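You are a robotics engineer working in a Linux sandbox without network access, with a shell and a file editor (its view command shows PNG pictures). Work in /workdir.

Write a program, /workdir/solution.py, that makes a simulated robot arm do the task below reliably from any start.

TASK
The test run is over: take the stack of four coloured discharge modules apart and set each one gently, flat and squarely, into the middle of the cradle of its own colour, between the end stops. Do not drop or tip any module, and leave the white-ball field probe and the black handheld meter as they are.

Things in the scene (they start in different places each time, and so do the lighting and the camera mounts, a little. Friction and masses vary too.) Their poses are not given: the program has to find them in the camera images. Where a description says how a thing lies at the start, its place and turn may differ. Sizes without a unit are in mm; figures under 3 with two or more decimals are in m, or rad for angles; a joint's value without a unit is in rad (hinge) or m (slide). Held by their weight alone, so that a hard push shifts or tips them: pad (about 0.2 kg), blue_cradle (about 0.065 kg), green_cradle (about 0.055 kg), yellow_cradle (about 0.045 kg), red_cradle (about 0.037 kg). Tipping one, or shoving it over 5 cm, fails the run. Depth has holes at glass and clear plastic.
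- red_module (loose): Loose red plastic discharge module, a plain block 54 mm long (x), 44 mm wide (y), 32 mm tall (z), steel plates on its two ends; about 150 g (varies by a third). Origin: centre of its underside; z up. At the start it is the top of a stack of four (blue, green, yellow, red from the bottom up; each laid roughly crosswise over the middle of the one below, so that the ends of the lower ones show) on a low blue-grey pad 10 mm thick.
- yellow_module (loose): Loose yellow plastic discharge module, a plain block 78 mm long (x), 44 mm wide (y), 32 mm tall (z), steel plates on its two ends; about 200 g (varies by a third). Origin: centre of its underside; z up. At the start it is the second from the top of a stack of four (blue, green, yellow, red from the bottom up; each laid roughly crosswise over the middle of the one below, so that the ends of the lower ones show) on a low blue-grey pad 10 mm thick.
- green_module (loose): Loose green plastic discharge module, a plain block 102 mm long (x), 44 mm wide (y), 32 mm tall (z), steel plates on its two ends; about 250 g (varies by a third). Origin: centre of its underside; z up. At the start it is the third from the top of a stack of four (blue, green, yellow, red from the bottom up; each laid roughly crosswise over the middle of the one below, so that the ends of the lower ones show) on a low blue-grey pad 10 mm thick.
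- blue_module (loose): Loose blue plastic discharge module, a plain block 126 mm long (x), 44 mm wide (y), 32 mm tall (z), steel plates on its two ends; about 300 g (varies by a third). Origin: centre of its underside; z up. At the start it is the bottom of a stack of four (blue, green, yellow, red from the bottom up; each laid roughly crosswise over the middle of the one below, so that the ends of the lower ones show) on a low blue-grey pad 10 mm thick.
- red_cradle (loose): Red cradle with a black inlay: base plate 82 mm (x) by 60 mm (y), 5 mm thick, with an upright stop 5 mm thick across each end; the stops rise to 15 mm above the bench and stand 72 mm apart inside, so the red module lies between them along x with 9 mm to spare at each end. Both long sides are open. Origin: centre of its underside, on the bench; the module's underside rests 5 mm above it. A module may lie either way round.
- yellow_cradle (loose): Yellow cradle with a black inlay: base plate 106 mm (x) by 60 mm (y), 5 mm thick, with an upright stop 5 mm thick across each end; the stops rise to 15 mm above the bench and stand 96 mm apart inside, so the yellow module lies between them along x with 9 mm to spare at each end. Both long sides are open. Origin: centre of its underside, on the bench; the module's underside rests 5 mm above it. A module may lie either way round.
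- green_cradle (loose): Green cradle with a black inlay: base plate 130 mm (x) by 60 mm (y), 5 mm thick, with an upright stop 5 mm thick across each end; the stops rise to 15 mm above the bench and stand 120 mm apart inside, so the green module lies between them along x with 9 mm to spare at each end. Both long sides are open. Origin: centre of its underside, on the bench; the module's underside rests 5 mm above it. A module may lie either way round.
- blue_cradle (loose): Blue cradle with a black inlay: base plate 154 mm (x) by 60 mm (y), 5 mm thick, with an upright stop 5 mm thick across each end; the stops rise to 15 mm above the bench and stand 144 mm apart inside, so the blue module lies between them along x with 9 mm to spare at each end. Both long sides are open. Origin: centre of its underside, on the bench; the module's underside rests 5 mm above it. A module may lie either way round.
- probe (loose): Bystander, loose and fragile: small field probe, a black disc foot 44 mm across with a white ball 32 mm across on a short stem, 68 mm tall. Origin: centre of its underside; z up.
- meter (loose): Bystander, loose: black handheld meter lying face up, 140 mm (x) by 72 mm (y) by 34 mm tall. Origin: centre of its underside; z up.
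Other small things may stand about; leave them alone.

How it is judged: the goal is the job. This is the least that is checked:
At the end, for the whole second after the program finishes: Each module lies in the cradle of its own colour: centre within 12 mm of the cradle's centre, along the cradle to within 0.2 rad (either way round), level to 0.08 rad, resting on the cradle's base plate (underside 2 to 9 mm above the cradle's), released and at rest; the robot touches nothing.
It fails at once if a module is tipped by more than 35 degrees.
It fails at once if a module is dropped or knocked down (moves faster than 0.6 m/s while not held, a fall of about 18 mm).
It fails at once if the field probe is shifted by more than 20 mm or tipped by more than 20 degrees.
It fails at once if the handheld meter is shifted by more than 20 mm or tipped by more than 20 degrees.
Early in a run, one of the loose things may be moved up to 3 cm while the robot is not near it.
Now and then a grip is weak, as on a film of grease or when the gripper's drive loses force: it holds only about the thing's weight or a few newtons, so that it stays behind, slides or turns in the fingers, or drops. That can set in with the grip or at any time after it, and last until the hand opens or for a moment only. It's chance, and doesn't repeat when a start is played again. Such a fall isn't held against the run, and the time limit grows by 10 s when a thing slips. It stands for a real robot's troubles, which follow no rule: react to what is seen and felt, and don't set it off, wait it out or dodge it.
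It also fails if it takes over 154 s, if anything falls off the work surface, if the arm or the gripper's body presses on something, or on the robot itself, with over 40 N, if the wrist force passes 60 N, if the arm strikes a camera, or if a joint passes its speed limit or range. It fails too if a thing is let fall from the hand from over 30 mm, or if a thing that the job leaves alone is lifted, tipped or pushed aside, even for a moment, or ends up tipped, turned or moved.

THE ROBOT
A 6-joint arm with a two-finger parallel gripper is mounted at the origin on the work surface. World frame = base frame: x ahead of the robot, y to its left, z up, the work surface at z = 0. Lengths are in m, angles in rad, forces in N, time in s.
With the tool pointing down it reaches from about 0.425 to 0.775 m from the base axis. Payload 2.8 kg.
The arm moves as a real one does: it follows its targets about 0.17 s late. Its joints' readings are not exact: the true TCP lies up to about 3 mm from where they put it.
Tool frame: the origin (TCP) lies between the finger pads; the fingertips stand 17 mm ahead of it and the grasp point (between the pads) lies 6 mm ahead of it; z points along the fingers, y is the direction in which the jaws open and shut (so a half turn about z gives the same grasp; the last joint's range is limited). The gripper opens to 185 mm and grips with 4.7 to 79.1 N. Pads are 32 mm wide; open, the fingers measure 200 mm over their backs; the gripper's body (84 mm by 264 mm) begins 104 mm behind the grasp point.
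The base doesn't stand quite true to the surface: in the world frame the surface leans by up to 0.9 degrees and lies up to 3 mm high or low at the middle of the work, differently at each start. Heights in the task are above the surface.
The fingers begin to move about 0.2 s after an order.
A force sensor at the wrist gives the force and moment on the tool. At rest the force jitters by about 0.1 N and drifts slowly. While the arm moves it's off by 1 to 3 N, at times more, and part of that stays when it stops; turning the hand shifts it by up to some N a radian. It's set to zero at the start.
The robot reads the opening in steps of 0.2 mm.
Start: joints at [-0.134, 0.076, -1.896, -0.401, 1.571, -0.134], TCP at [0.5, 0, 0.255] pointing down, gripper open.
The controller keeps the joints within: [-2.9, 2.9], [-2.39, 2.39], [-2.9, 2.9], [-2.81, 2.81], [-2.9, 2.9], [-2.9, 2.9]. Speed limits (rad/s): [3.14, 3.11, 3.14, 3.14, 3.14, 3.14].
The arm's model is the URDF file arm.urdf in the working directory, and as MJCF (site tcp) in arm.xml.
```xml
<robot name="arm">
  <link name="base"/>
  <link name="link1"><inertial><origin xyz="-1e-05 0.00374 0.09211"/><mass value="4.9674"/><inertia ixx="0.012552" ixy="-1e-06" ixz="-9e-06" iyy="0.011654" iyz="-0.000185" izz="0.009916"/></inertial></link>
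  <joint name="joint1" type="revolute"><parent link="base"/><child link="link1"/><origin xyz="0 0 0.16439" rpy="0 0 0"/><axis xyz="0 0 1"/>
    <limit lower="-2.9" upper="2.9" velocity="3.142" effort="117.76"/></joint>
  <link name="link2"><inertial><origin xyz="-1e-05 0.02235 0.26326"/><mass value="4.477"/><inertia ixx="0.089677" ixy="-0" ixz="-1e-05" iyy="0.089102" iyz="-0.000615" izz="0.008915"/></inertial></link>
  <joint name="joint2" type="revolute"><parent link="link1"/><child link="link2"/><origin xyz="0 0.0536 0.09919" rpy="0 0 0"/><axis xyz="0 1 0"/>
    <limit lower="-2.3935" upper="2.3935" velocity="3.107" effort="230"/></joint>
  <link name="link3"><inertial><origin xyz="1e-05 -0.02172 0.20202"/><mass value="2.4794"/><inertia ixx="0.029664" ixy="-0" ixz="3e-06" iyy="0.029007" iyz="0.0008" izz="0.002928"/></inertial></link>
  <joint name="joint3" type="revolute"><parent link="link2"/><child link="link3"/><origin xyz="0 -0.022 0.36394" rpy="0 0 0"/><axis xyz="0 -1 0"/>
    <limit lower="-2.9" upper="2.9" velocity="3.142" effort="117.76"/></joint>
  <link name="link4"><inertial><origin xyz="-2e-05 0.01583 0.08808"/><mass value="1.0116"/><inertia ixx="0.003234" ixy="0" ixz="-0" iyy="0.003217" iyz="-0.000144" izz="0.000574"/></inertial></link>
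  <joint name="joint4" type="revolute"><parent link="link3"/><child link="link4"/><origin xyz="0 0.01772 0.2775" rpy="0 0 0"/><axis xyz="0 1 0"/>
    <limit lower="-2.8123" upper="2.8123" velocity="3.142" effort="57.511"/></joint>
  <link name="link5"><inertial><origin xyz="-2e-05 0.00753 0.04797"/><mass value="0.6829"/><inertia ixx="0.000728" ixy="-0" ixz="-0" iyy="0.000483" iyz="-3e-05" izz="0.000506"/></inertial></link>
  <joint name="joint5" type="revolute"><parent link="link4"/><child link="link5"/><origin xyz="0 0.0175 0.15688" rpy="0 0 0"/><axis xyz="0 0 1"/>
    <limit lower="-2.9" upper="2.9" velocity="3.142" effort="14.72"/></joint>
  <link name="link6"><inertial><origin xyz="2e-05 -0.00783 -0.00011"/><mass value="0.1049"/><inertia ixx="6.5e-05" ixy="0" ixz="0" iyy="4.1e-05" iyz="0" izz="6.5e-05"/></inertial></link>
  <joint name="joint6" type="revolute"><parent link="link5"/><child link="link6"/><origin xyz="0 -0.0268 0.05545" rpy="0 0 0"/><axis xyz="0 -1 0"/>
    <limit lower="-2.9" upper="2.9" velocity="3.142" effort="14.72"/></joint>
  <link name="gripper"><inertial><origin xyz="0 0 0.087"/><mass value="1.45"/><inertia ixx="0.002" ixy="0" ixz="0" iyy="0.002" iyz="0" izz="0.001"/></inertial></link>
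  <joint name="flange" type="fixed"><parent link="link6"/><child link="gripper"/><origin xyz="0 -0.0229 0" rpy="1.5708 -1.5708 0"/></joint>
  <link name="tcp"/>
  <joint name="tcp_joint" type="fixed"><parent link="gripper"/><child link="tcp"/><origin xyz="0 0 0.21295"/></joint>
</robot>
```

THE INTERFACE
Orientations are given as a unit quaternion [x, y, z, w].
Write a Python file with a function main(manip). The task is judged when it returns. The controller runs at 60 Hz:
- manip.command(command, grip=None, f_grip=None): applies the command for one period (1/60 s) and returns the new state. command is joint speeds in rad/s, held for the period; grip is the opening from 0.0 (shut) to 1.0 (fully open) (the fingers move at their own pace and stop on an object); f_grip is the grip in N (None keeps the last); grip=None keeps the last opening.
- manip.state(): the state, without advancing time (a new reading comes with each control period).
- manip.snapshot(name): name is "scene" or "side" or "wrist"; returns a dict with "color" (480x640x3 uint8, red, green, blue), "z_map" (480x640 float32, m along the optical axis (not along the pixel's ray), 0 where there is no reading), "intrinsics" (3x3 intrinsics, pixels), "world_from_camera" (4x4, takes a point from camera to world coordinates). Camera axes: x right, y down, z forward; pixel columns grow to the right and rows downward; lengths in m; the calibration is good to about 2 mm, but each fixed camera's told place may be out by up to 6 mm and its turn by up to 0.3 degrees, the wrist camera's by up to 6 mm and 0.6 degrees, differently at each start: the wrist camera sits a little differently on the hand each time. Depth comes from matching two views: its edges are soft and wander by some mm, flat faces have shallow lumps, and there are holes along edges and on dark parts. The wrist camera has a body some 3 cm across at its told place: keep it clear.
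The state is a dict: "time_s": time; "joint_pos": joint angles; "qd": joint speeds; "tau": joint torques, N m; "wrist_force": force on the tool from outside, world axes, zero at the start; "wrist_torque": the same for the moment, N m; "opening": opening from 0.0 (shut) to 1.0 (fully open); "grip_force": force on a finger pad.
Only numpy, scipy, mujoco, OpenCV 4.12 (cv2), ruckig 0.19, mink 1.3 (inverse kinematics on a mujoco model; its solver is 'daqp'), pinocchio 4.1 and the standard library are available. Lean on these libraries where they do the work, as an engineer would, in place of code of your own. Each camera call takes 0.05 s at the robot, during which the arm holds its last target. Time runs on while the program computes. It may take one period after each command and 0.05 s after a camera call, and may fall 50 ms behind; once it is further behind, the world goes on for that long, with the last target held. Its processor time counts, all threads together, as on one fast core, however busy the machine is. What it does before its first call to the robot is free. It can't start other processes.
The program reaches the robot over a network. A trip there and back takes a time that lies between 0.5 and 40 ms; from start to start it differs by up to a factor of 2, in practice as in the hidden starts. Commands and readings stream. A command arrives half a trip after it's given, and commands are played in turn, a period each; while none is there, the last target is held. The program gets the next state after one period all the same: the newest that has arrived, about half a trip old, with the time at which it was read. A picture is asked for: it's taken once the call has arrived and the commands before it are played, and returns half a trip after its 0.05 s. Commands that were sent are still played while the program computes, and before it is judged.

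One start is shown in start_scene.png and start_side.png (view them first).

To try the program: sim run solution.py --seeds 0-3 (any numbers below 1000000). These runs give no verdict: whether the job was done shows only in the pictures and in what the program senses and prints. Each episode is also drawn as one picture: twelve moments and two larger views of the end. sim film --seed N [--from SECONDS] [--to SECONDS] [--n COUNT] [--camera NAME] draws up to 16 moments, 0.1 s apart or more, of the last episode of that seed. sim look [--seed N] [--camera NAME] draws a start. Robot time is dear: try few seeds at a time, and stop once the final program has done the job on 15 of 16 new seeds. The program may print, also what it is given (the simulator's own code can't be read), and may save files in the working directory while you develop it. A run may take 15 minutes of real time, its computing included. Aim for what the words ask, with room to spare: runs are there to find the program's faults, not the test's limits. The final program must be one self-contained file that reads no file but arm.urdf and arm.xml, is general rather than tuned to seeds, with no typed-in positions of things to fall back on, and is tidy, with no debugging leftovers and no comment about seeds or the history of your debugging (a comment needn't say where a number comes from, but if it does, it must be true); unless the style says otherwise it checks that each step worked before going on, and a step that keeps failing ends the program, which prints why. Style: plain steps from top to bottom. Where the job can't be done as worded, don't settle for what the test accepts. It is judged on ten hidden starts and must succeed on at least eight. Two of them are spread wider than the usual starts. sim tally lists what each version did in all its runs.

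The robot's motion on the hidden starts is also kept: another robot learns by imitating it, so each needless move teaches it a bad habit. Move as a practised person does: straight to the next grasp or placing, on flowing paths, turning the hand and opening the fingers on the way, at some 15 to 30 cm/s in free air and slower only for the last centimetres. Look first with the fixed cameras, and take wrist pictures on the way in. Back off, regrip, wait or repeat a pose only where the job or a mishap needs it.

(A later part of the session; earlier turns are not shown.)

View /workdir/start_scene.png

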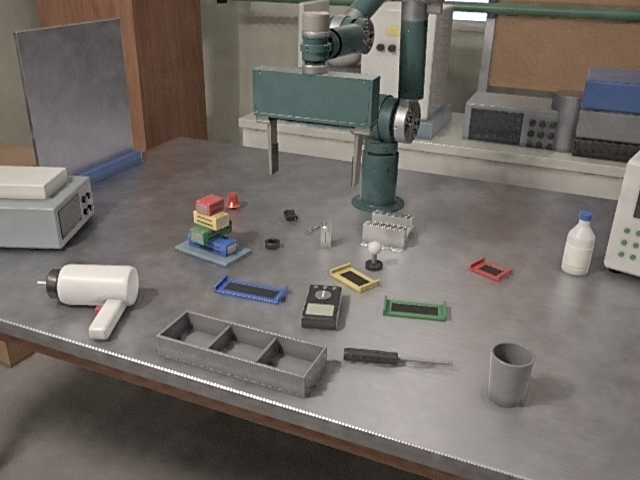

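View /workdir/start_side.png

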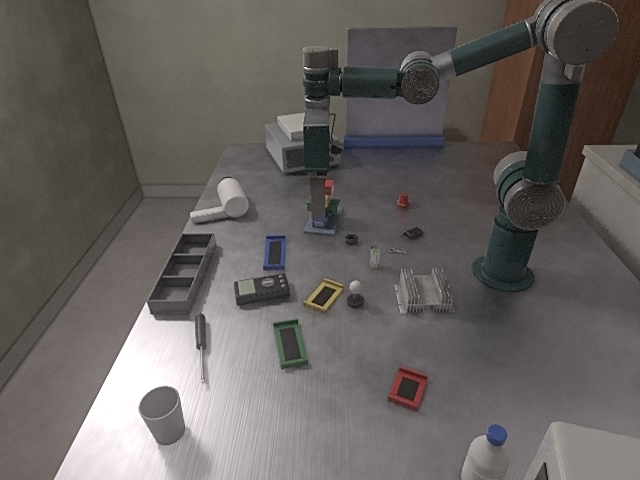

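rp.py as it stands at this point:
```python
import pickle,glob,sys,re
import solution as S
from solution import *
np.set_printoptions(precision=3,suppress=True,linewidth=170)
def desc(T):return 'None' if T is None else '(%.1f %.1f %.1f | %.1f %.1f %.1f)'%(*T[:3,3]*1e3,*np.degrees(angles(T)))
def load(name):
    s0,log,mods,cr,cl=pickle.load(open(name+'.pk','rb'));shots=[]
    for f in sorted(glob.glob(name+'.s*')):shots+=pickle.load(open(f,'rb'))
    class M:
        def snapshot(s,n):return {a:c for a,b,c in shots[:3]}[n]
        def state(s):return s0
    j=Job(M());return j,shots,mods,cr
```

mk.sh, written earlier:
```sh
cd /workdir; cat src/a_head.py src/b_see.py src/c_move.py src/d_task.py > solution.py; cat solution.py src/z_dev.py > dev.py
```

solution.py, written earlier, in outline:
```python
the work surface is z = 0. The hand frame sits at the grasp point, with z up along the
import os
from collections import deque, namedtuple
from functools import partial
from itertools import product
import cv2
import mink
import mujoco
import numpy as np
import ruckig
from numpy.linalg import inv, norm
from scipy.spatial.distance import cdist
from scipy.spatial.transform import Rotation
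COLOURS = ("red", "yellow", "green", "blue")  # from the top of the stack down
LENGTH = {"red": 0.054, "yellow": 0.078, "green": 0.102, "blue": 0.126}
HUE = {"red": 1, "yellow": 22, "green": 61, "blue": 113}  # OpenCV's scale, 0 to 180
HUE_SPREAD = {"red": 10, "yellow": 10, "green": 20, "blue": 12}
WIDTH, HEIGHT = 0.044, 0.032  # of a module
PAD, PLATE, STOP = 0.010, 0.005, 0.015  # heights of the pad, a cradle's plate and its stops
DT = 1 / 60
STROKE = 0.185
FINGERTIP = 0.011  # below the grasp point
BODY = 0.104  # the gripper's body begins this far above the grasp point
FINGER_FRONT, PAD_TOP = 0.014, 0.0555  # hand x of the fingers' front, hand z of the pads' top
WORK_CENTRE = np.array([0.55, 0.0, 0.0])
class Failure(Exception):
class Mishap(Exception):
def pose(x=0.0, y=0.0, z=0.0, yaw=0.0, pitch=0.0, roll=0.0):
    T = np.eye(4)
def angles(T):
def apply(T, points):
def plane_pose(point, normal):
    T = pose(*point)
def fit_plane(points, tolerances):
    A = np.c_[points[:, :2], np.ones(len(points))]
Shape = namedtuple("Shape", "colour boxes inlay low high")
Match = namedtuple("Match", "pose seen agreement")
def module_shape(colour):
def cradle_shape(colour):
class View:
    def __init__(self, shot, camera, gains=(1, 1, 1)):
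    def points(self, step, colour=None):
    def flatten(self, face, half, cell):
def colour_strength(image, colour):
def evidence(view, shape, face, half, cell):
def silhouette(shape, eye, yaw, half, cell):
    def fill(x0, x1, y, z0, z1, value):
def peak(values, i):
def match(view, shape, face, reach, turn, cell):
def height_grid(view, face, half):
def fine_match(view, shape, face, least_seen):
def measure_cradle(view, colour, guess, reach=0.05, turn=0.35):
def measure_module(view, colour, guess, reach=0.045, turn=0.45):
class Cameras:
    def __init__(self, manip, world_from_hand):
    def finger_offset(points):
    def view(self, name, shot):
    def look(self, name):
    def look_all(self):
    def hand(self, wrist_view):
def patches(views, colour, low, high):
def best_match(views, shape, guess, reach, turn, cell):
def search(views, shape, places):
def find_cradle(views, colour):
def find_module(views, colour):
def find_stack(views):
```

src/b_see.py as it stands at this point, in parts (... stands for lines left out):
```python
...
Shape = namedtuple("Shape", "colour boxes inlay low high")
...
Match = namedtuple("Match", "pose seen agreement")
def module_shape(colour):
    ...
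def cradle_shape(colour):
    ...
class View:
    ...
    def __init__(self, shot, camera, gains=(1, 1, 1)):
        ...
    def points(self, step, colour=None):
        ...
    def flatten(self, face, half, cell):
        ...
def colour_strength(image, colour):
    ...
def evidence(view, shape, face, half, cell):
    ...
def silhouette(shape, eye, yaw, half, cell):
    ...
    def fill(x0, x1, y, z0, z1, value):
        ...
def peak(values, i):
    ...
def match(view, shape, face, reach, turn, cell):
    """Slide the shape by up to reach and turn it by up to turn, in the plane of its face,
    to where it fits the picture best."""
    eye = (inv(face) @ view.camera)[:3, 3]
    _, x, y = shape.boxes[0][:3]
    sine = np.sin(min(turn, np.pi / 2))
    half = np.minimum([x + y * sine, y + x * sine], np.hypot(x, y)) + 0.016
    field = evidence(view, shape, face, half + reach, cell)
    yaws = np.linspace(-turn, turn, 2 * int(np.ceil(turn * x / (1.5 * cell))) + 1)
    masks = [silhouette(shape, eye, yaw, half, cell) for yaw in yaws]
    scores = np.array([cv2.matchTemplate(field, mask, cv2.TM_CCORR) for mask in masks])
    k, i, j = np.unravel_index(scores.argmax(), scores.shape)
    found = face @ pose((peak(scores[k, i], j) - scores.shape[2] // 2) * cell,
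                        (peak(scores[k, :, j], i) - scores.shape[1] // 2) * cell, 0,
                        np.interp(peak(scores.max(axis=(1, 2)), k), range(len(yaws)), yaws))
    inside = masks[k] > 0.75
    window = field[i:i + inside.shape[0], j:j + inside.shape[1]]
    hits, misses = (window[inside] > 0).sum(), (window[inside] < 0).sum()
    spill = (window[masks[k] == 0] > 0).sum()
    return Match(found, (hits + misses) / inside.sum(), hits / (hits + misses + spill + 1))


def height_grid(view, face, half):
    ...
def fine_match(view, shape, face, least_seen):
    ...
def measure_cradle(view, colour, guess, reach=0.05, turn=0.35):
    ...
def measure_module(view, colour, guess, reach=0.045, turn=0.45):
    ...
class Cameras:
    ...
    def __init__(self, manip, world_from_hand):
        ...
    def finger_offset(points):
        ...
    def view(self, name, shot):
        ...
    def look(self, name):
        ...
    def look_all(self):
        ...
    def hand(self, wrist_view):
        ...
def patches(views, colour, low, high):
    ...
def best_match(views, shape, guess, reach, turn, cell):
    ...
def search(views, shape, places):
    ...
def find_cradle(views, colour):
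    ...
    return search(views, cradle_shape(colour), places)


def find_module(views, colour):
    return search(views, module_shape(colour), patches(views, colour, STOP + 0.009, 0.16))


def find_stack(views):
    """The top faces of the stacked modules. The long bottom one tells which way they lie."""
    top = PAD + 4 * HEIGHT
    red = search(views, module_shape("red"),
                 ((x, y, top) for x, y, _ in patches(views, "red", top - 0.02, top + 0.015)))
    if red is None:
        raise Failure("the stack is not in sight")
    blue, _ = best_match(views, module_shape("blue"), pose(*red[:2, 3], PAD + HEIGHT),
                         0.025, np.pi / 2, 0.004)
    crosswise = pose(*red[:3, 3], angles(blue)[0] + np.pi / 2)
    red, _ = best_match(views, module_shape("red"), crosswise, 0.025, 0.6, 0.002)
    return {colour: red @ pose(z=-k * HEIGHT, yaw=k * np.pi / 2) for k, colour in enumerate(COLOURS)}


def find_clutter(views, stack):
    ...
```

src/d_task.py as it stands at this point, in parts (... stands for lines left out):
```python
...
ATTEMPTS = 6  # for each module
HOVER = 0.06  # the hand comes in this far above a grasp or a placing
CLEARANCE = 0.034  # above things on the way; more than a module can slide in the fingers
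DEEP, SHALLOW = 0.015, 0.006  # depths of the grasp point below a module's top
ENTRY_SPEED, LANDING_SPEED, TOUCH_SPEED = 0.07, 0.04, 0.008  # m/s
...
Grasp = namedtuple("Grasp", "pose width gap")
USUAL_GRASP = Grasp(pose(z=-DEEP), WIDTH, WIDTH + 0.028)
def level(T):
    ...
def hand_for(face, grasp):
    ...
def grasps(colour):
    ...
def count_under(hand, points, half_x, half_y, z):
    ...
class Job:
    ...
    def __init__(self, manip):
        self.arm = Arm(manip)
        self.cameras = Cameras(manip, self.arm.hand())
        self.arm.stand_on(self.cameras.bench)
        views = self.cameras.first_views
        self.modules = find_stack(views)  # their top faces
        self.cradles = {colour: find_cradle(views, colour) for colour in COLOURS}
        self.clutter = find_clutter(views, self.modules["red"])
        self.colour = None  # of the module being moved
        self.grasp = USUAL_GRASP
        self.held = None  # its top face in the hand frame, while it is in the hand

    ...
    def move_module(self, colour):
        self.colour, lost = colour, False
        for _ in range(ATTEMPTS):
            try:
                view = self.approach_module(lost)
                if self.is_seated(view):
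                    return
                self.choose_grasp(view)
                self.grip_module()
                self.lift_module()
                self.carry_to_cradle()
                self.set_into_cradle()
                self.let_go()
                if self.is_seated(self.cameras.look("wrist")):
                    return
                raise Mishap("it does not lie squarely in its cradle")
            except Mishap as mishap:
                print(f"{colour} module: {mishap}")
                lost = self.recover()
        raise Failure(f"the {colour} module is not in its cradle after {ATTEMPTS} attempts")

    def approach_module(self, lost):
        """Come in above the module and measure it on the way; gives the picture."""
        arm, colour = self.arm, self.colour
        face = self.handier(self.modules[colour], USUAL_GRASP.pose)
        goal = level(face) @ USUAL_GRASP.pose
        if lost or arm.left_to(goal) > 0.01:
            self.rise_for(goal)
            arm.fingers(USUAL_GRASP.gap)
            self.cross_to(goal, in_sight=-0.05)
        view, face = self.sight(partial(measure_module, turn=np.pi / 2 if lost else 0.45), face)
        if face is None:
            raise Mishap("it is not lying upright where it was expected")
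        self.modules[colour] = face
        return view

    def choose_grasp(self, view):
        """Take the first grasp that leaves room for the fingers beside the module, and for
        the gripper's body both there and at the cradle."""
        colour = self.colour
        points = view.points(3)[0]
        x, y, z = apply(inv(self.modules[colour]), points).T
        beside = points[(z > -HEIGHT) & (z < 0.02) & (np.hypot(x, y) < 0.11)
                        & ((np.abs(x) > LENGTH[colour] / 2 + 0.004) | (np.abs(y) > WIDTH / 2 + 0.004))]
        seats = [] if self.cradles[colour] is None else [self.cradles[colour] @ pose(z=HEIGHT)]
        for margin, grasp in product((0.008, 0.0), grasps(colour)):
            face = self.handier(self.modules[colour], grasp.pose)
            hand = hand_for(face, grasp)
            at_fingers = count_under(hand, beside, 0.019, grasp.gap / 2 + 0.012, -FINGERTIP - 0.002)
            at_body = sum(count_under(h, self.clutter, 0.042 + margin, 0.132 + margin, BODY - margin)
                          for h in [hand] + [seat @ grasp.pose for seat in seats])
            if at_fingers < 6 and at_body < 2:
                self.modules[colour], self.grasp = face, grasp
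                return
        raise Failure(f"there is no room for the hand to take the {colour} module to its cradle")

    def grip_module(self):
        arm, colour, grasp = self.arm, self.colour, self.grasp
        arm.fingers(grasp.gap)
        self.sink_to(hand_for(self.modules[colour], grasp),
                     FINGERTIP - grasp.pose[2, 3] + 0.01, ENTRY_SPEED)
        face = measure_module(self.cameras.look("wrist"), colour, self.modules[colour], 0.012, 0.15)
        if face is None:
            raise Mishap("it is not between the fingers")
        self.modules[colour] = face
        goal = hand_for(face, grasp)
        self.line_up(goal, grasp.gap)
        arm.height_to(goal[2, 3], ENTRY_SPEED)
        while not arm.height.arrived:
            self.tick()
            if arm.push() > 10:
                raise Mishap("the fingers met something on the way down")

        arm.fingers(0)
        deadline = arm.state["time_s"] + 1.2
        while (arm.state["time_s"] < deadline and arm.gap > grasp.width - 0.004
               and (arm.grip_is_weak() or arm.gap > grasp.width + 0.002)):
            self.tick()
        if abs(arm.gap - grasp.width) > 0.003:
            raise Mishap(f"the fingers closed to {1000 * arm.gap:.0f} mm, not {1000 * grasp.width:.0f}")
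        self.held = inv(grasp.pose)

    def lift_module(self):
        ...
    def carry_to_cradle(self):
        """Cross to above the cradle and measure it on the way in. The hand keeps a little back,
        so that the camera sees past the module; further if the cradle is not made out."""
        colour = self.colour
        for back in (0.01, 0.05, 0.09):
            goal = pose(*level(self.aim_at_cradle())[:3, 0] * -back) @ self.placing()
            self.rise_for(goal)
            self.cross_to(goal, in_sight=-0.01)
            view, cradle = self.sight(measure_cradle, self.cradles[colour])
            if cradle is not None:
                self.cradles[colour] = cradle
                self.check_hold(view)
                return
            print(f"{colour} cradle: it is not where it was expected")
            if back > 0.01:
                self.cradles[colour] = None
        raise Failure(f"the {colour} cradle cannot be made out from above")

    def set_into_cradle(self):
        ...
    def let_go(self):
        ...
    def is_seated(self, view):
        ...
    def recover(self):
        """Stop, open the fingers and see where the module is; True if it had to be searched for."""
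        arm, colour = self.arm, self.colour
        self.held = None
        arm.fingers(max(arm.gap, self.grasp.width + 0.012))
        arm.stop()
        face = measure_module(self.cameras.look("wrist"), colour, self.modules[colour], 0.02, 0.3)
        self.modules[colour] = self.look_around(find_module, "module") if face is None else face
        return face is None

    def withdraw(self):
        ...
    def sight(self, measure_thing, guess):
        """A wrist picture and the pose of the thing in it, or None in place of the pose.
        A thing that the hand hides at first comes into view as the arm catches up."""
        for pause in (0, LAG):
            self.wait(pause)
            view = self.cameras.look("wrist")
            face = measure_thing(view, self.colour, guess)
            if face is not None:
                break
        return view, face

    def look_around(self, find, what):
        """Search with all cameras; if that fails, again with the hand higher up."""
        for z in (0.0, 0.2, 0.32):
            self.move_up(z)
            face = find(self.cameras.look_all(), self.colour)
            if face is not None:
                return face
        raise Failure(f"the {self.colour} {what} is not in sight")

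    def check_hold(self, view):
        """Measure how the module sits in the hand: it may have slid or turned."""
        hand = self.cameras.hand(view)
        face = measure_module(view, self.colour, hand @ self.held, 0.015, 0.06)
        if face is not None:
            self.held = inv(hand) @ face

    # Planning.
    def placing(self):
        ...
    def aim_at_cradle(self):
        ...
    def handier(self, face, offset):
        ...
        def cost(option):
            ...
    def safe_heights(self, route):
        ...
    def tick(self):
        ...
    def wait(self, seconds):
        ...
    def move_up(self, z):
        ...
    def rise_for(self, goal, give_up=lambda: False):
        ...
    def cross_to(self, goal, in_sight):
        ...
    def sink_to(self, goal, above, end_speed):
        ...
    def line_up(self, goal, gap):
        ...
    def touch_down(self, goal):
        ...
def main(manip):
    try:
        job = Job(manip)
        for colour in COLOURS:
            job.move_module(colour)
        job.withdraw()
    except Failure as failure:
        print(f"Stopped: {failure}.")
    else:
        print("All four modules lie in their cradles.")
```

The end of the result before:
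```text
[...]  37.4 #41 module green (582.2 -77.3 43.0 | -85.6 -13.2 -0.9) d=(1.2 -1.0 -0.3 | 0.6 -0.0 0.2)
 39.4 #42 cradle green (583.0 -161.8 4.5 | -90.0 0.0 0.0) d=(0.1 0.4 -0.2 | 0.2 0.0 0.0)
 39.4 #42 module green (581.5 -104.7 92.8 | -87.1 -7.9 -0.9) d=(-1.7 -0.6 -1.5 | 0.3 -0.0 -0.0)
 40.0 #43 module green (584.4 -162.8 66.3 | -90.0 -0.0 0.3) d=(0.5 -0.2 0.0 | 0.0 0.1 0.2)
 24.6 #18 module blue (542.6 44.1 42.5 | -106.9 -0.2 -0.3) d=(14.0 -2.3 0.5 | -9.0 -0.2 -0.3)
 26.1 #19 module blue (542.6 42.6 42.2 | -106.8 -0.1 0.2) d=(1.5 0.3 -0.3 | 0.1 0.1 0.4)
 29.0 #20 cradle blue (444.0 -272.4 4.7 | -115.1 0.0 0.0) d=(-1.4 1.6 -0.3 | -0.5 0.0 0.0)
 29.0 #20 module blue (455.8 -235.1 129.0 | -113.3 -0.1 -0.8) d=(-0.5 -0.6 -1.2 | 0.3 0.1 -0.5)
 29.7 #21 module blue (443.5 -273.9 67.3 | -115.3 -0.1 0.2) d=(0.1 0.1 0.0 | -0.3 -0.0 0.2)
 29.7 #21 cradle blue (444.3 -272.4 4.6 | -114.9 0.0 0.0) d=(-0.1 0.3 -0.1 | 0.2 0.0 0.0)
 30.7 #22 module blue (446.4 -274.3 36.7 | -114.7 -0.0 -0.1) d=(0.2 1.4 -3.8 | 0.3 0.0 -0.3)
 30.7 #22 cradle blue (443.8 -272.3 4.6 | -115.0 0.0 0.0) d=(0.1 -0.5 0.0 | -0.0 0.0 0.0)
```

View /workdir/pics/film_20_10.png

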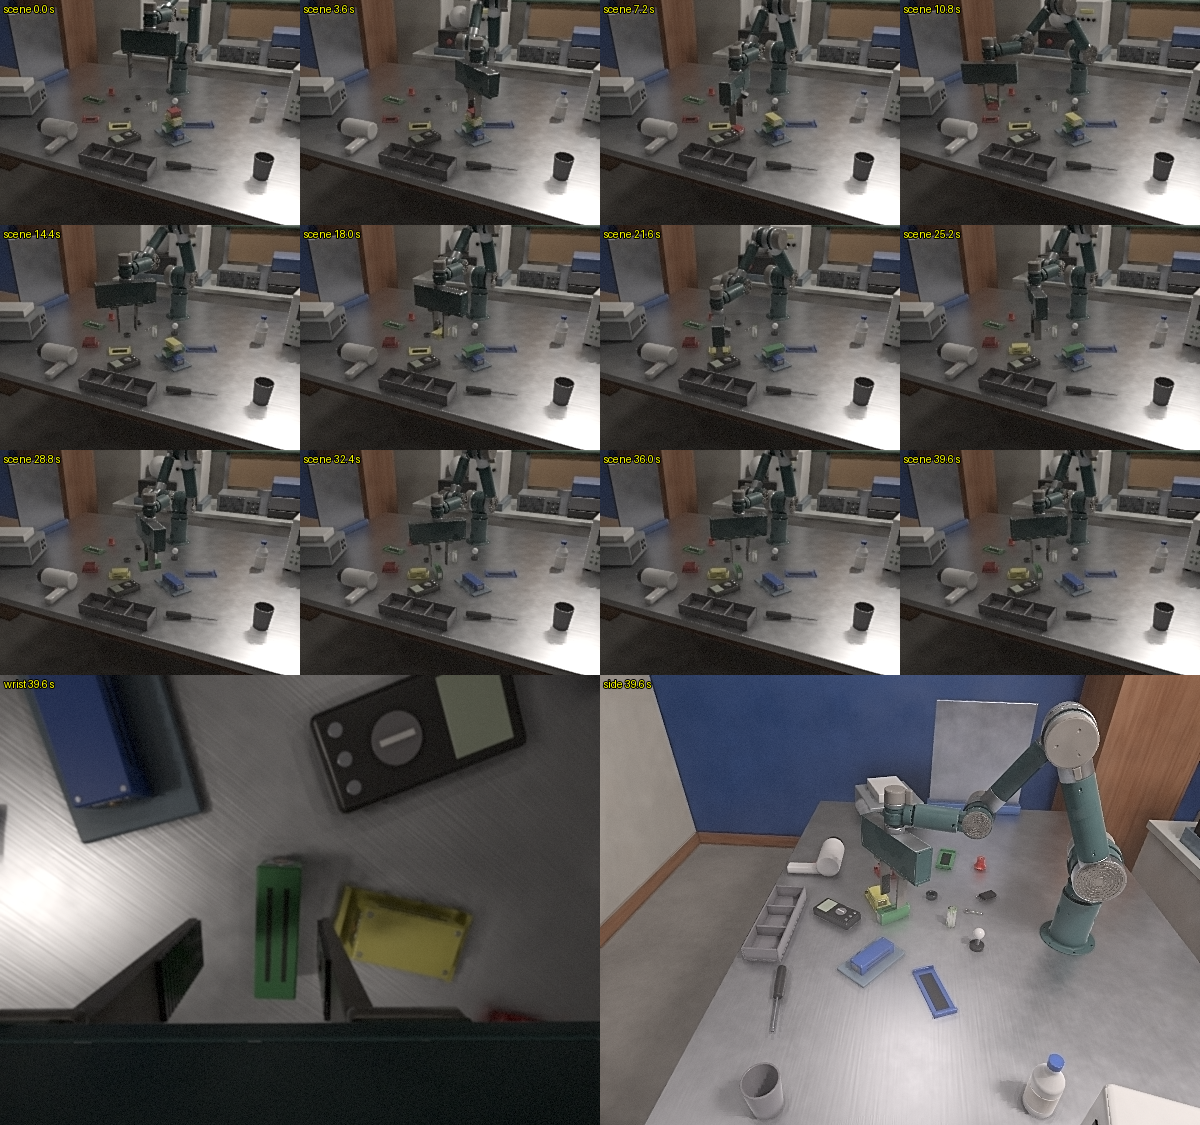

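```bash
cd /workdir; cat > t3.py <<'E'
from rp import *
import time
for f in sorted(glob.glob('data/r_*.pk')):
    j,shots,mods,cr=load(f[:-3]);print(f)
    V=[j.cameras.view(n,d) for n,t,d in shots[-3:-1]]
    for c in COLOURS:
        o='   %-7s'%c
        for v,v0 in zip(V,j.cameras.first_views):
            m=match(v,module_shape(c),pose(*cr[c][:2,3],PLATE+HEIGHT,angles(cr[c])[0]),.05,.4,.002)
            k=match(v0,cradle_shape(c),cr[c],.05,.3,.002)
            e=inv(cr[c])@m.pose;e2=inv(k.pose)@m.pose
            o+=' | abs %5.1f %5.1f yaw %5.1f seen %.2f agr %.2f rel0 %5.1f %5.1f'%(*e[:2,3]*1e3,np.degrees(angles(e)[0]),m.seen,m.agreement,*e2[:2,3]*1e3)
        print(o)
E
python t3.py;  python plot.py data/r_5231602.pk 26 32
```

View /workdir/pics/plot.png

View /workdir/pics/film_21_12.png

```text
data/r_4723162.pk
   red     | abs   2.1 -13.0 yaw   3.6 seen 1.00 agr 0.83 rel0 -19.8  -0.2 | abs  -0.9  -1.5 yaw  -0.4 seen 1.00 agr 0.90 rel0 -20.2   4.3
   yellow  | abs -14.7  21.3 yaw  22.9 seen 0.50 agr 0.72 rel0 -24.9   5.0 | abs  -1.9   3.2 yaw  -6.6 seen 1.00 agr 0.78 rel0  -1.0   5.1
   green   | abs   4.4  13.2 yaw  -0.3 seen 1.00 agr 0.84 rel0  -1.2   6.8 | abs   2.1   4.3 yaw   1.0 seen 1.00 agr 0.87 rel0  -2.4   3.8
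   blue    | abs  -3.9  16.2 yaw  -0.6 seen 1.00 agr 0.94 rel0  -0.8   4.3 | abs  -0.5   1.0 yaw  -0.1 seen 0.98 agr 0.81 rel0  -3.3  -1.7
data/r_4752070.pk
   red     | abs   2.6  -0.7 yaw   0.8 seen 1.00 agr 0.83 rel0  -2.0  -6.6 | abs   5.7   1.6 yaw  -2.5 seen 1.00 agr 0.90 rel0   0.5   0.8
   yellow  | abs   5.0  -0.1 yaw   4.1 seen 0.99 agr 0.76 rel0  15.6  -6.7 | abs   5.8   2.4 yaw  -0.4 seen 1.00 agr 0.85 rel0  12.9  -3.9
   green   | abs   4.3   2.7 yaw  -2.0 seen 1.00 agr 0.88 rel0   4.7  -5.2 | abs   6.8   4.0 yaw   0.1 seen 1.00 agr 0.91 rel0   4.9   3.4
   blue    | abs  -1.8   1.7 yaw   1.7 seen 1.00 agr 0.82 rel0  -0.6   4.0 | abs  -5.1   6.8 yaw  -0.1 seen 0.95 agr 0.88 rel0  -4.2   4.7
data/r_4904948.pk
   red     | abs   0.1  -4.6 yaw   4.0 seen 1.00 agr 0.81 rel0  -5.0  15.6 | abs  -4.6   2.1 yaw  -2.8 seen 0.24 agr 0.82 rel0 -12.1  20.6
   yellow  | abs   3.8   7.8 yaw -15.1 seen 1.00 agr 0.67 rel0  -2.3   2.3 | abs  -3.4   7.0 yaw   1.6 seen 0.99 agr 0.79 rel0  -1.8   2.8
   green   | abs   1.4  -6.9 yaw   5.3 seen 1.00 agr 0.77 rel0   4.6 -10.7 | abs   9.4   0.4 yaw   0.3 seen 1.00 agr 0.84 rel0   5.0   0.6
   blue    | abs   1.6  -4.4 yaw   0.5 seen 1.00 agr 0.88 rel0   1.8  -3.1 | abs   6.1   2.6 yaw   0.9 seen 0.88 agr 0.96 rel0   3.5   0.5
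data/r_4907174.pk
   red     | abs  -2.6   1.8 yaw   2.5 seen 1.00 agr 0.81 rel0  -1.1  -2.1 | abs   0.8   8.5 yaw  -0.6 seen 1.00 agr 0.90 rel0   0.2   2.2
   yellow  | abs   0.0   1.5 yaw  -1.5 seen 1.00 agr 0.87 rel0  17.9  17.0 | abs -50.0  -1.9 yaw -12.8 seen 0.00 agr 0.00 rel0 -25.4  13.4
   green   | abs   3.4  -1.6 yaw   0.4 seen 1.00 agr 0.90 rel0   0.4  -3.7 | abs  14.1  15.6 yaw -11.7 seen 0.00 agr 0.00 rel0   9.3   8.6
   blue    | abs   1.0  -0.3 yaw  -0.7 seen 0.99 agr 0.91 rel0   2.9  -4.0 | abs   7.0   8.0 yaw  -0.6 seen 0.76 agr 0.93 rel0   5.6   2.3
data/r_4908661.pk
   red     | abs  -3.8   5.6 yaw  -0.1 seen 1.00 agr 0.90 rel0 -20.2  -1.2 | abs  -3.5   1.1 yaw  -2.5 seen 1.00 agr 0.86 rel0 -19.9  -5.8
   yellow  | abs   4.8  -1.6 yaw  -0.5 seen 1.00 agr 0.97 rel0   0.8  -4.2 | abs   4.1   5.3 yaw  -0.8 seen 1.00 agr 0.91 rel0   0.8   3.0
   green   | abs   4.2  -4.9 yaw  -0.6 seen 1.00 agr 0.88 rel0   0.1  -8.2 | abs   4.4   2.8 yaw  -0.4 seen 1.00 agr 0.91 rel0   1.5   1.7
Traceback (most recent call last):
  File "/workdir/t3.py", line 9, in <module>
    m=match(v,module_shape(c),pose(*cr[c][:2,3],PLATE+HEIGHT,angles(cr[c])[0]),.05,.4,.002)
                                    ~~~~~^^^^^^
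TypeError: 'NoneType' object is not subscriptable
```

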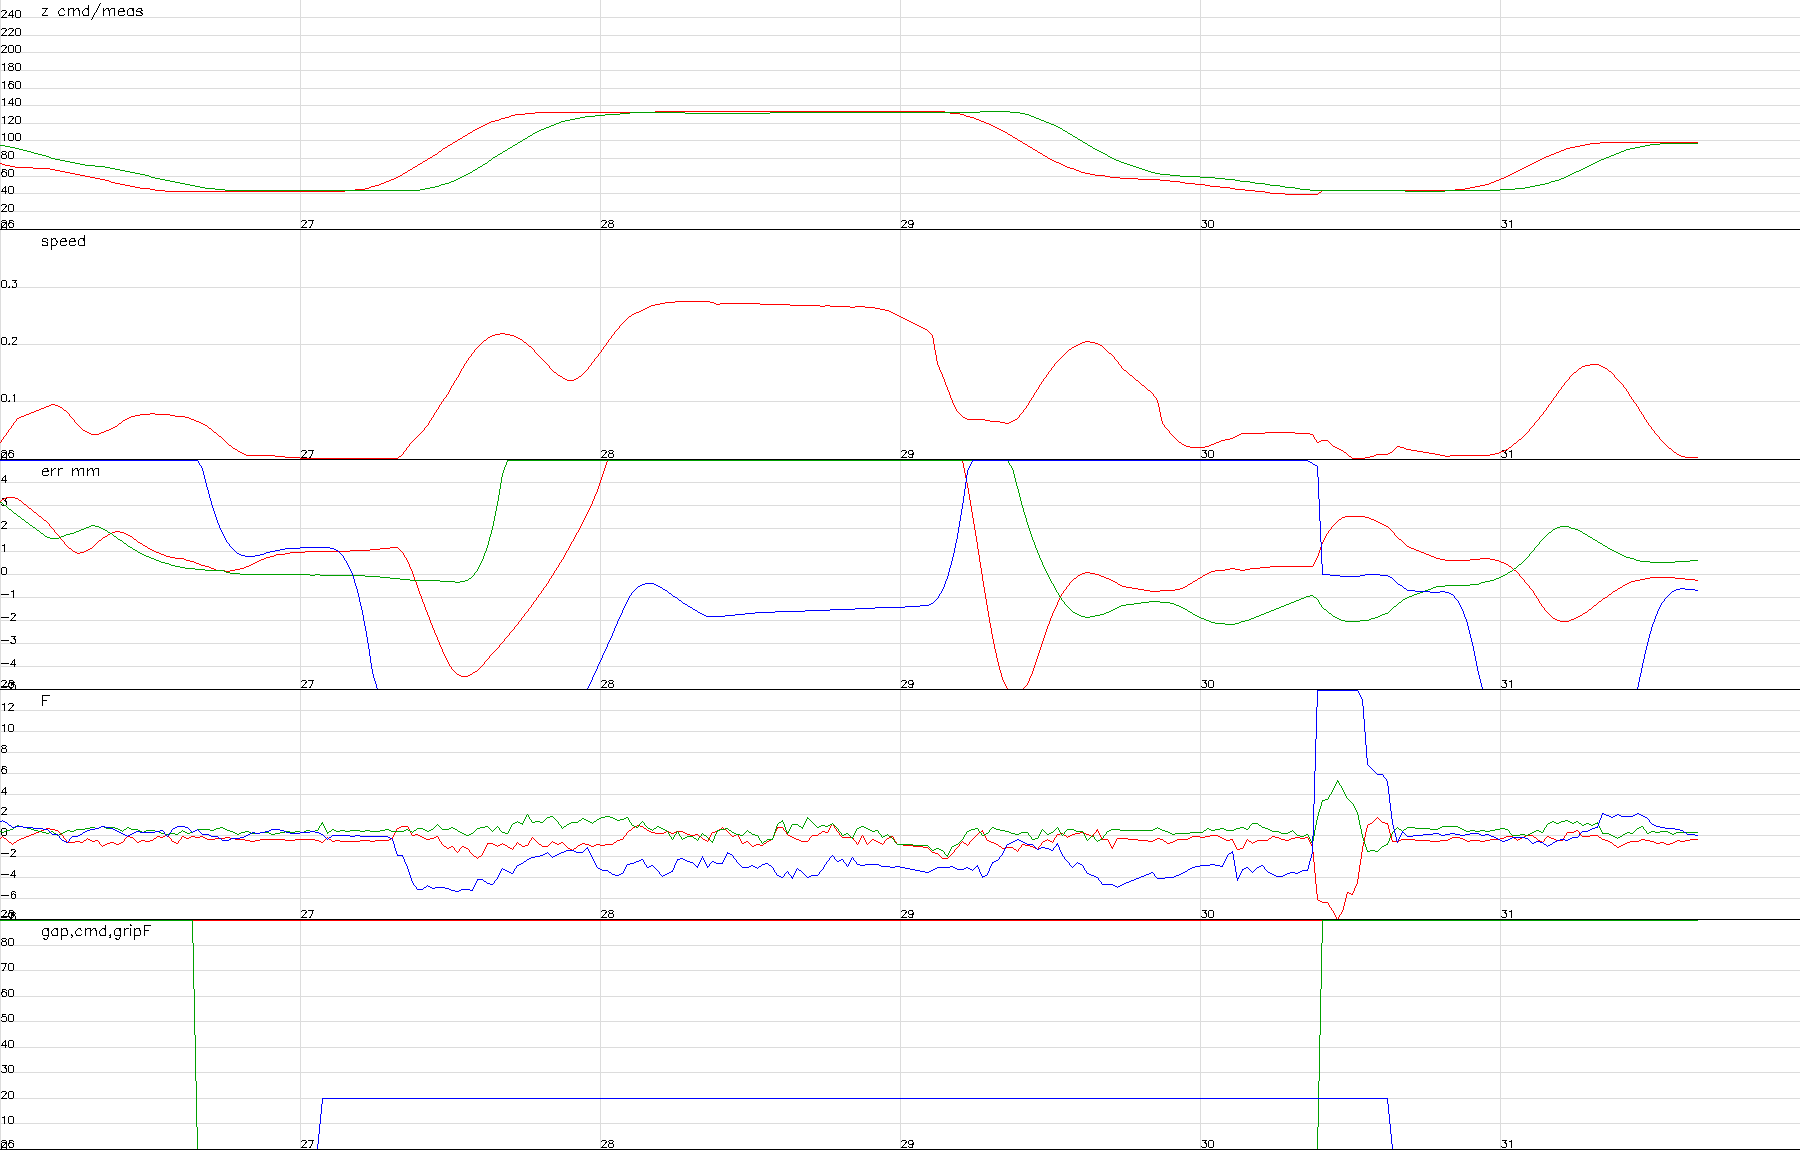

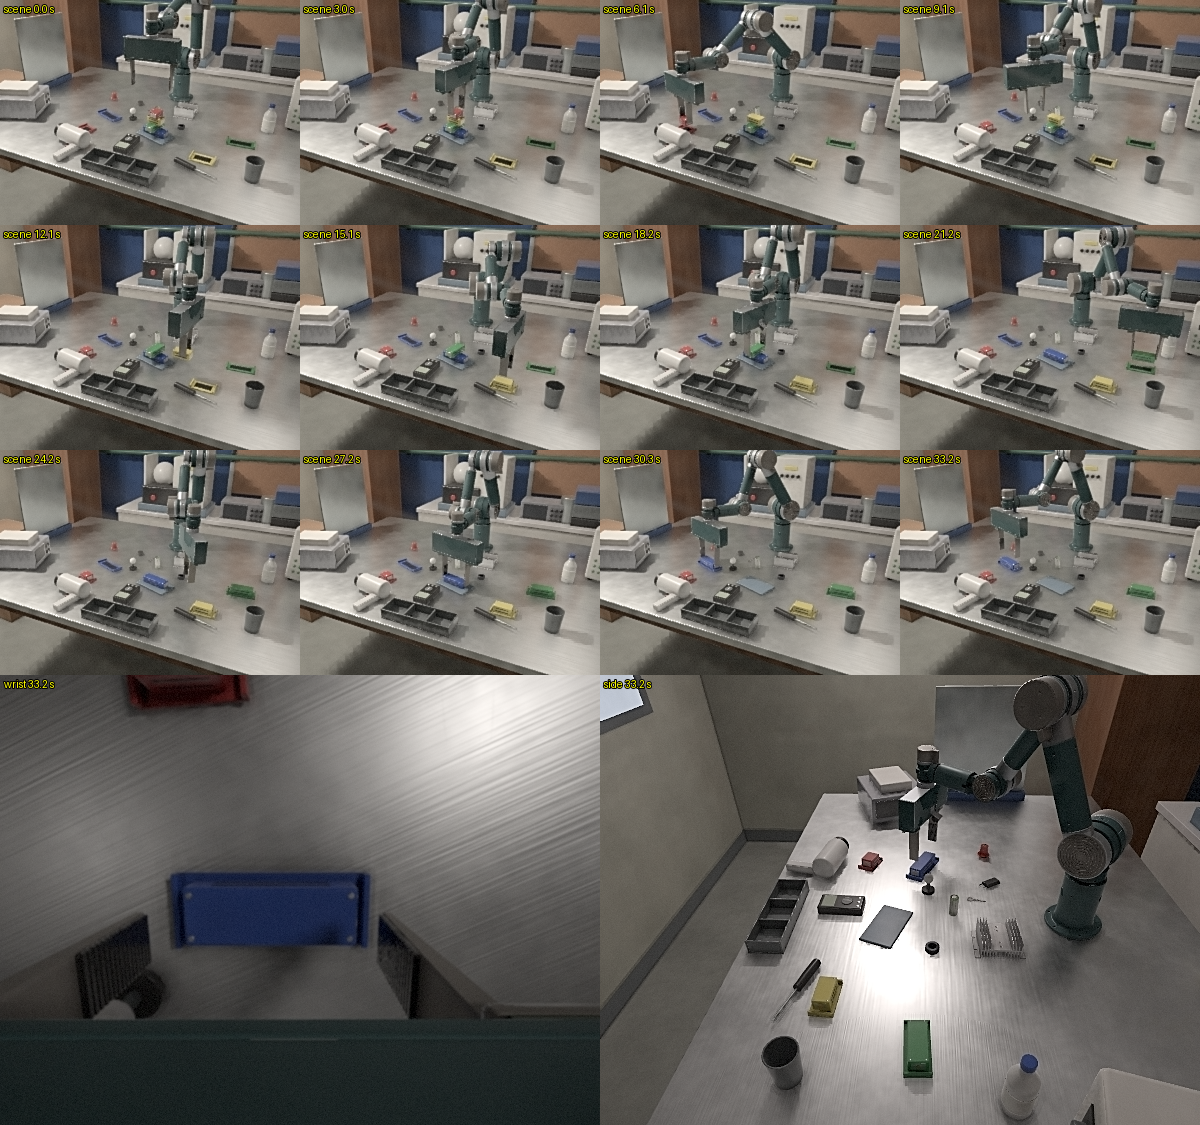

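```bash
cd /workdir; python - <<'E'
def rep(a,b):
    global s
    assert a in s,a
    s=s.replace(a,b)
s=open('src/b_see.py').read()
rep("2 * int(np.ceil(turn * x / (1.5 * cell))) + 1)","2 * max(3, int(np.ceil(turn * x / (1.5 * cell)))) + 1)")
rep('''    return {colour: red @ pose(z=-k * HEIGHT, yaw=k * np.pi / 2) for k, colour in enumerate(COLOURS)}
''','''    return stack_from(red, COLOURS)
''')
rep('''def find_stack(''','''def stack_from(face, colours):
    """The top faces of modules that lie crosswise, from the given face down."""
    return {colour: face @ pose(z=-k * HEIGHT, yaw=k * np.pi / 2) for k, colour in enumerate(colours)}


def find_stack(''')
open('src/b_see.py','w').write(s)
s=open('src/d_task.py').read()
rep('''        self.colour = None  # of''','''        self.stacked = list(COLOURS)  # not yet approached
        self.to_do = list(COLOURS)
        self.colour = None  # of''')
rep("self.colour, lost = colour, False","self.colour, self.grasp, lost = colour, USUAL_GRASP, False")
rep('''        face = self.handier(self.modules[colour], USUAL_GRASP.pose)
        goal = level(face) @ USUAL_GRASP.pose
        if lost or arm.left_to(goal) > 0.01:
            self.rise_for(goal)
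''','''        face = self.handier(self.modules[colour], self.grasp.pose)
        if lost or arm.left_to(hand_for(face, self.grasp)) > 0.01:
            face = self.handier(face, USUAL_GRASP.pose)
            goal = level(face) @ USUAL_GRASP.pose
            self.rise_for(goal)
''')
rep('''        self.modules[colour] = face
        return view
''','''        self.modules[colour] = face
        if colour in self.stacked:
            if not lost:
                self.modules.update(stack_from(face, self.stacked))
            self.stacked.remove(colour)
        return view
''')
rep('''        colour = self.colour
        points = view.points(3)[0]
''','''        colour = self.colour
        if self.cameras.hand(view)[2, 3] - FINGERTIP < self.modules[colour][2, 3] + 0.025:
            return  # the fingers are still down at the module: the last grasp fits
        points = view.points(3)[0]
''')
rep('''                raise Mishap("the fingers met''','''                arm.height.halt([arm.hand()[2, 3]])
                self.move_up(goal[2, 3] + HOVER)
                raise Mishap("the fingers met''')
rep('''        while (arm.state["time_s"] < deadline and arm.gap > grasp.width - 0.004
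               and (arm.grip_is_weak() or arm.gap > grasp.width + 0.002)):
            self.tick()
''','''        while arm.gap > grasp.width + 0.001 and arm.state["time_s"] < deadline:
            self.tick()
        self.wait(0.07)
''')
rep('''        self.modules[colour] = self.look_around(find_module, "module") if face is None else face
        return face is None
''','''        if face is not None:
            self.modules[colour] = face
            return False
        self.modules[colour] = face = self.look_around(find_module, "module")
        self.to_do += [other for other in COLOURS  # it may have struck these as it fell
                       if other != colour and other not in self.to_do
                       and norm((self.modules[other] - face)[:2, 3]) < 0.15]
        return True
''')
rep('''            self.held = inv(hand) @ face
''','''            held = inv(hand) @ face
            self.held = pose(*held[:3, 3], angles(self.held)[0], *angles(held)[1:])  # the jaws fix the yaw
''')
rep("(0.0, 0.2, 0.32)","(0.0, 0.18, 0.28)")
rep('''        for colour in COLOURS:
            job.move_module(colour)
''','''        while job.to_do:
            job.move_module(job.to_do.pop(0))
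''')
open('src/d_task.py','w').write(s)
E
sh mk.sh; cat > t4.py <<'E'
from solution import *
rng=np.random.default_rng(1);err=0;bad=0;N=0
for n in range(6000):
    p=np.array([rng.uniform(.42,.75),rng.uniform(-1,1),rng.uniform(-2,2),*(rng.normal(size=2)*rng.choice([0,1e-16,.003]))])
    a=Axes(p,[0.8,1.5,5,3,3]);h=Axes([.1],[.9])
    try:
        for k in range(5):
            g=(np.array([rng.uniform(.42,.75),rng.uniform(-1,1),rng.uniform(-2,2),0,0]) if k==0 else g+rng.normal(size=5)*rng.choice([0,1e-15,1e-4,.002,.03]))
            way=np.abs(g-a.position)[:2]*[1,.55];o,r=SPEED*np.maximum(way/max(norm(way),1e-6),.4)
            a.aim(g,[o,r/.55,1.8,.8,.8]);N+=1
            if k==4:a.brake()
            lim=rng.choice([.015,.004,0]);z=rng.uniform(.03,.2)
            for i in range(900):
                if i%3==0:h.aim([z],[rng.uniform(.03,.22)])
                a.step();h.step()
                if a.arrived or (k<4 and norm((g-a.position)*[1,.55,.06,.06,.06])<lim):break
            else:bad+=1
    except Exception as e:
        err+=1
        if err<3:print(str(e)[:600])
print(N,err,bad)
E
time python t4.py
cat > src/y_prior.py <<'E'

_i2=Job.__init__
def _init2(s,m):
    _i2(s,m)
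    s.cradles['yellow']=None
    c=s.cradles
    for k,d in(('green',.036),('blue',.036)):
        w=c[k][:2,3]-s.modules['red'][:2,3];c[k]=c[k]@pose(x=-d*np.sign(w@c[k][:2,0]),y=.01)
Job.__init__=_init2
E
cat dev.py src/y_drop.py > dev_drop.py; cat dev.py src/y_prior.py > dev_prior.py; rm data/r_4*.s*; sim run dev_prior.py --seeds 13-14; sim run dev_drop.py --seeds 15-16
```

```text

[ruckig] error in step 2 in dof: 2 for t sync: 0.000000 input: 
inp.synchronization = Synchronization.Phase
inp.current_position = [0.5078531913772459, 0.6648892863940911, 0.9867010797872576, -2.982770707742551e-05, 6.835279182119951e-05]
inp.current_velocity = [-2.320046192714207e-17, 1.387778780781446e-17, 1.771090829212175e-16, 1.084202172485504e-19, 1.084202172485504e-19]
inp.current_acceleration = [-3.05311331771918e-16, 0, -1.998401444325282e-15, 0, 0]
inp.target_position = [0.5078531913772458, 0.6648892863940911, 0.9867010797872576, -2.982770707742551e-05, 6.835279182119951e-05]
inp.ta

[ruckig] error in step 2 in dof: 0 for t sync: 0.000000 input: 
inp.synchronization = Synchronization.Phase
inp.current_position = [0.6366442672486916, 0.01325712840908383, -1.252273417930875, 1.679617486872897e-18, -1.198801901040039e-18]
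inp.current_velocity = [9.118421651137145e-18, 0, 0, 1.513513422244307e-17, -1.080247605193813e-17]
inp.current_acceleration = [-4.996003610813204e-16, 0, 0, 0, 0]
inp.target_position = [0.6366442672486916, 0.01325712840908383, -1.252273417930875, -5.777106401980806e-16, -1.886822473111549e-16]
inp.target_velocity = [0, 0, 0, 0, 0]
inp.target_acceleration =
29975 14 0
seed 13: ran (38.34 s, 0.68 s of it while the program computed)
  peaks (forces smoothed over 0.04 s; joint_speed as a share of its limit): {'wrist_N': 12.21, 'joint_speed': 0.34}
  printed:
    stack (377.5 -305.9 138.0 | 1.5 0.0 0.0) missing [] radii [0.51, 0.62, 0.63, 0.44]
     8.7 touch at -0.0 push 5.6 held (-0.3 0.5 13.7 | -0.0 0.6 0.1)
     9.0 red seated=True (-0.4 -1.3 0.2 | -0.3 0.1 -0.1)
     17.8 touch at -0.0 push 5.0 held (1.5 -0.5 13.7 | 0.0 -0.1 -0.0)
     18.1 yellow seated=True (-0.1 -0.3 -0.0 | -0.7 -0.1 0.1)
     26.2 touch at 0.0 push 3.9 held (-0.9 -0.4 13.8 | 0.0 0.2 0.1)
     26.5 green seated=True (0.6 -1.6 0.1 | 0.1 0.0 0.2)
     35.4 touch at -0.1 push 3.4 held (0.2 -0.8 14.1 | 0.0 -0.1 -0.0)
     35.7 blue seated=True (1.3 -0.2 -0.0 | -0.0 0.1 -0.3)
    All four modules lie in their cradles.
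    /workdir/data/r_5384482 t=36.8 slow [(0, 535), (14.0, 382), (33.7, 47)] none []
    weak []
seed 14: ran (34.59 s, 0.7 s of it while the program computed)
  peaks (forces smoothed over 0.04 s; joint_speed as a share of its limit): {'wrist_N': 7.94, 'joint_speed': 0.39}
  printed:
    stack (668.7 150.5 138.0 | 21.0 0.0 0.0) missing [] radii [0.6, 0.43, 0.71, 0.66]
     7.7 touch at 0.1 push 3.1 held (-0.6 -0.0 13.6 | 0.0 0.2 -0.1)
     8.0 red seated=True (-0.4 -0.8 0.0 | 0.9 -0.0 0.2)
     15.9 touch at -0.2 push 3.8 held (0.3 -0.0 8.9 | 0.0 1.0 0.1)
     16.2 yellow seated=True (-0.3 -1.2 -0.0 | -0.4 0.1 0.4)
     23.8 touch at 0.1 push 5.0 held (-1.2 -0.8 13.6 | 0.0 0.1 0.1)
     24.2 green seated=True (1.1 0.3 0.1 | -0.3 0.1 0.2)
     31.6 touch at -0.1 push 3.6 held (-0.2 -0.4 13.9 | 0.0 -0.1 -0.1)
     31.9 blue seated=True (1.2 -1.0 -0.2 | -0.1 -0.0 0.1)
    All four modules lie in their cradles.
    /workdir/data/r_5382115 t=33.0 slow [(0, 542), (12.5, 382), (29.8, 52)] none []
    weak []
seed 13 drawn, picture: /workdir/pics/film_23_13.png
seed 14 drawn, picture: /workdir/pics/film_23_14.png
2 run
seed 15: ran (13.59 s, 0.48 s of it while the program computed)
  peaks (forces smoothed over 0.04 s; joint_speed as a share of its limit): {'wrist_N': 5.49, 'joint_speed': 0.42}
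  printed:
    stack (442.2 50.5 138.0 | -8.2 0.0 0.0) missing [] radii [0.49, 0.55, 0.71, 0.58]
     4.0 INJECT drop (454.6 -30.5 158.0 | -24.2 0.0 -0.0)
    red module: it slipped out of the fingers
    red module: it is not lying upright where it was expected
    red module: it is not lying upright where it was expected
    red module: it is not lying upright where it was expected
    red module: it is not lying upright where it was expected
    red module: it is not lying upright where it was expected
    Stopped: the red module is not in its cradle after 6 attempts.
    /workdir/data/r_5414531 t=11.6 slow [(0, 542), (5.2, 47)] none ['5.2m', '6.6m', '7.0m', '7.3m', '7.3m', '8.0m', '8.4m', '8.4m', '9.2m', '9.5m', '9.5m', '10.2m', '10.6m', '10.6m', '11.3m', '11.6m']
    weak []
seed 16: ran (44.63 s, 0.44 s of it while the program computed)
  peaks (forces smoothed over 0.04 s; joint_speed as a share of its limit): {'wrist_N': 53.42, 'joint_speed': 0.62}
  printed:
    stack (506.3 -108.4 138.0 | 174.4 0.0 0.0) missing [] radii [0.43, 0.7, 0.68, 0.58]
     4.8 INJECT drop (377.2 -221.7 139.7 | -99.1 -0.3 0.6)
    red module: it slipped out of the fingers
      GRASP (0.0 0.0 -6.0 | 0.0 0.0 0.0) 0.072
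     13.1 touch at -0.2 push 6.4 held (2.2 0.2 4.5 | 0.0 0.2 0.3)
     13.4 red seated=True (-0.4 -1.0 0.1 | -0.9 -0.2 0.1)
     18.0 INJECT drop (581.2 -166.4 124.8 | 12.1 0.1 -0.0)
    yellow module: it slipped out of the fingers
     25.1 touch at -0.3 push 4.4 held (0.2 -0.4 13.6 | 0.0 0.1 0.2)
     25.5 yellow seated=True (0.6 0.8 -0.2 | 0.0 -0.3 -0.3)
     30.0 INJECT drop (561.9 1.3 93.4 | 29.7 -0.1 -0.1)
    green module: it slipped out of the fingers
    green module: the fingers met something on the way down
      GRASP (0.0 0.0 -6.0 | 0.0 0.0 0.0) 0.072
    green module: the fingers met something on the way down
    green module: the fingers met something on the way down
    green module: the fingers met something on the way down
    green module: the fingers met something on the way down
    Stopped: the green module is not in its cradle after 6 attempts.
    /workdir/data/r_5447731 t=43.0 slow [(0, 532), (19.1, 56), (20.1, 48), (31.1, 65), (32.3, 60)] none ['5.7m', '18.5m', '19.1m', '31.1m']
    weak []
seed 15 drawn, picture: /workdir/pics/film_25_15.png
seed 16 drawn, picture: /workdir/pics/film_25_16.png
2 run

real	0m6.775s
user	0m7.127s
sys	0m0.112s
```

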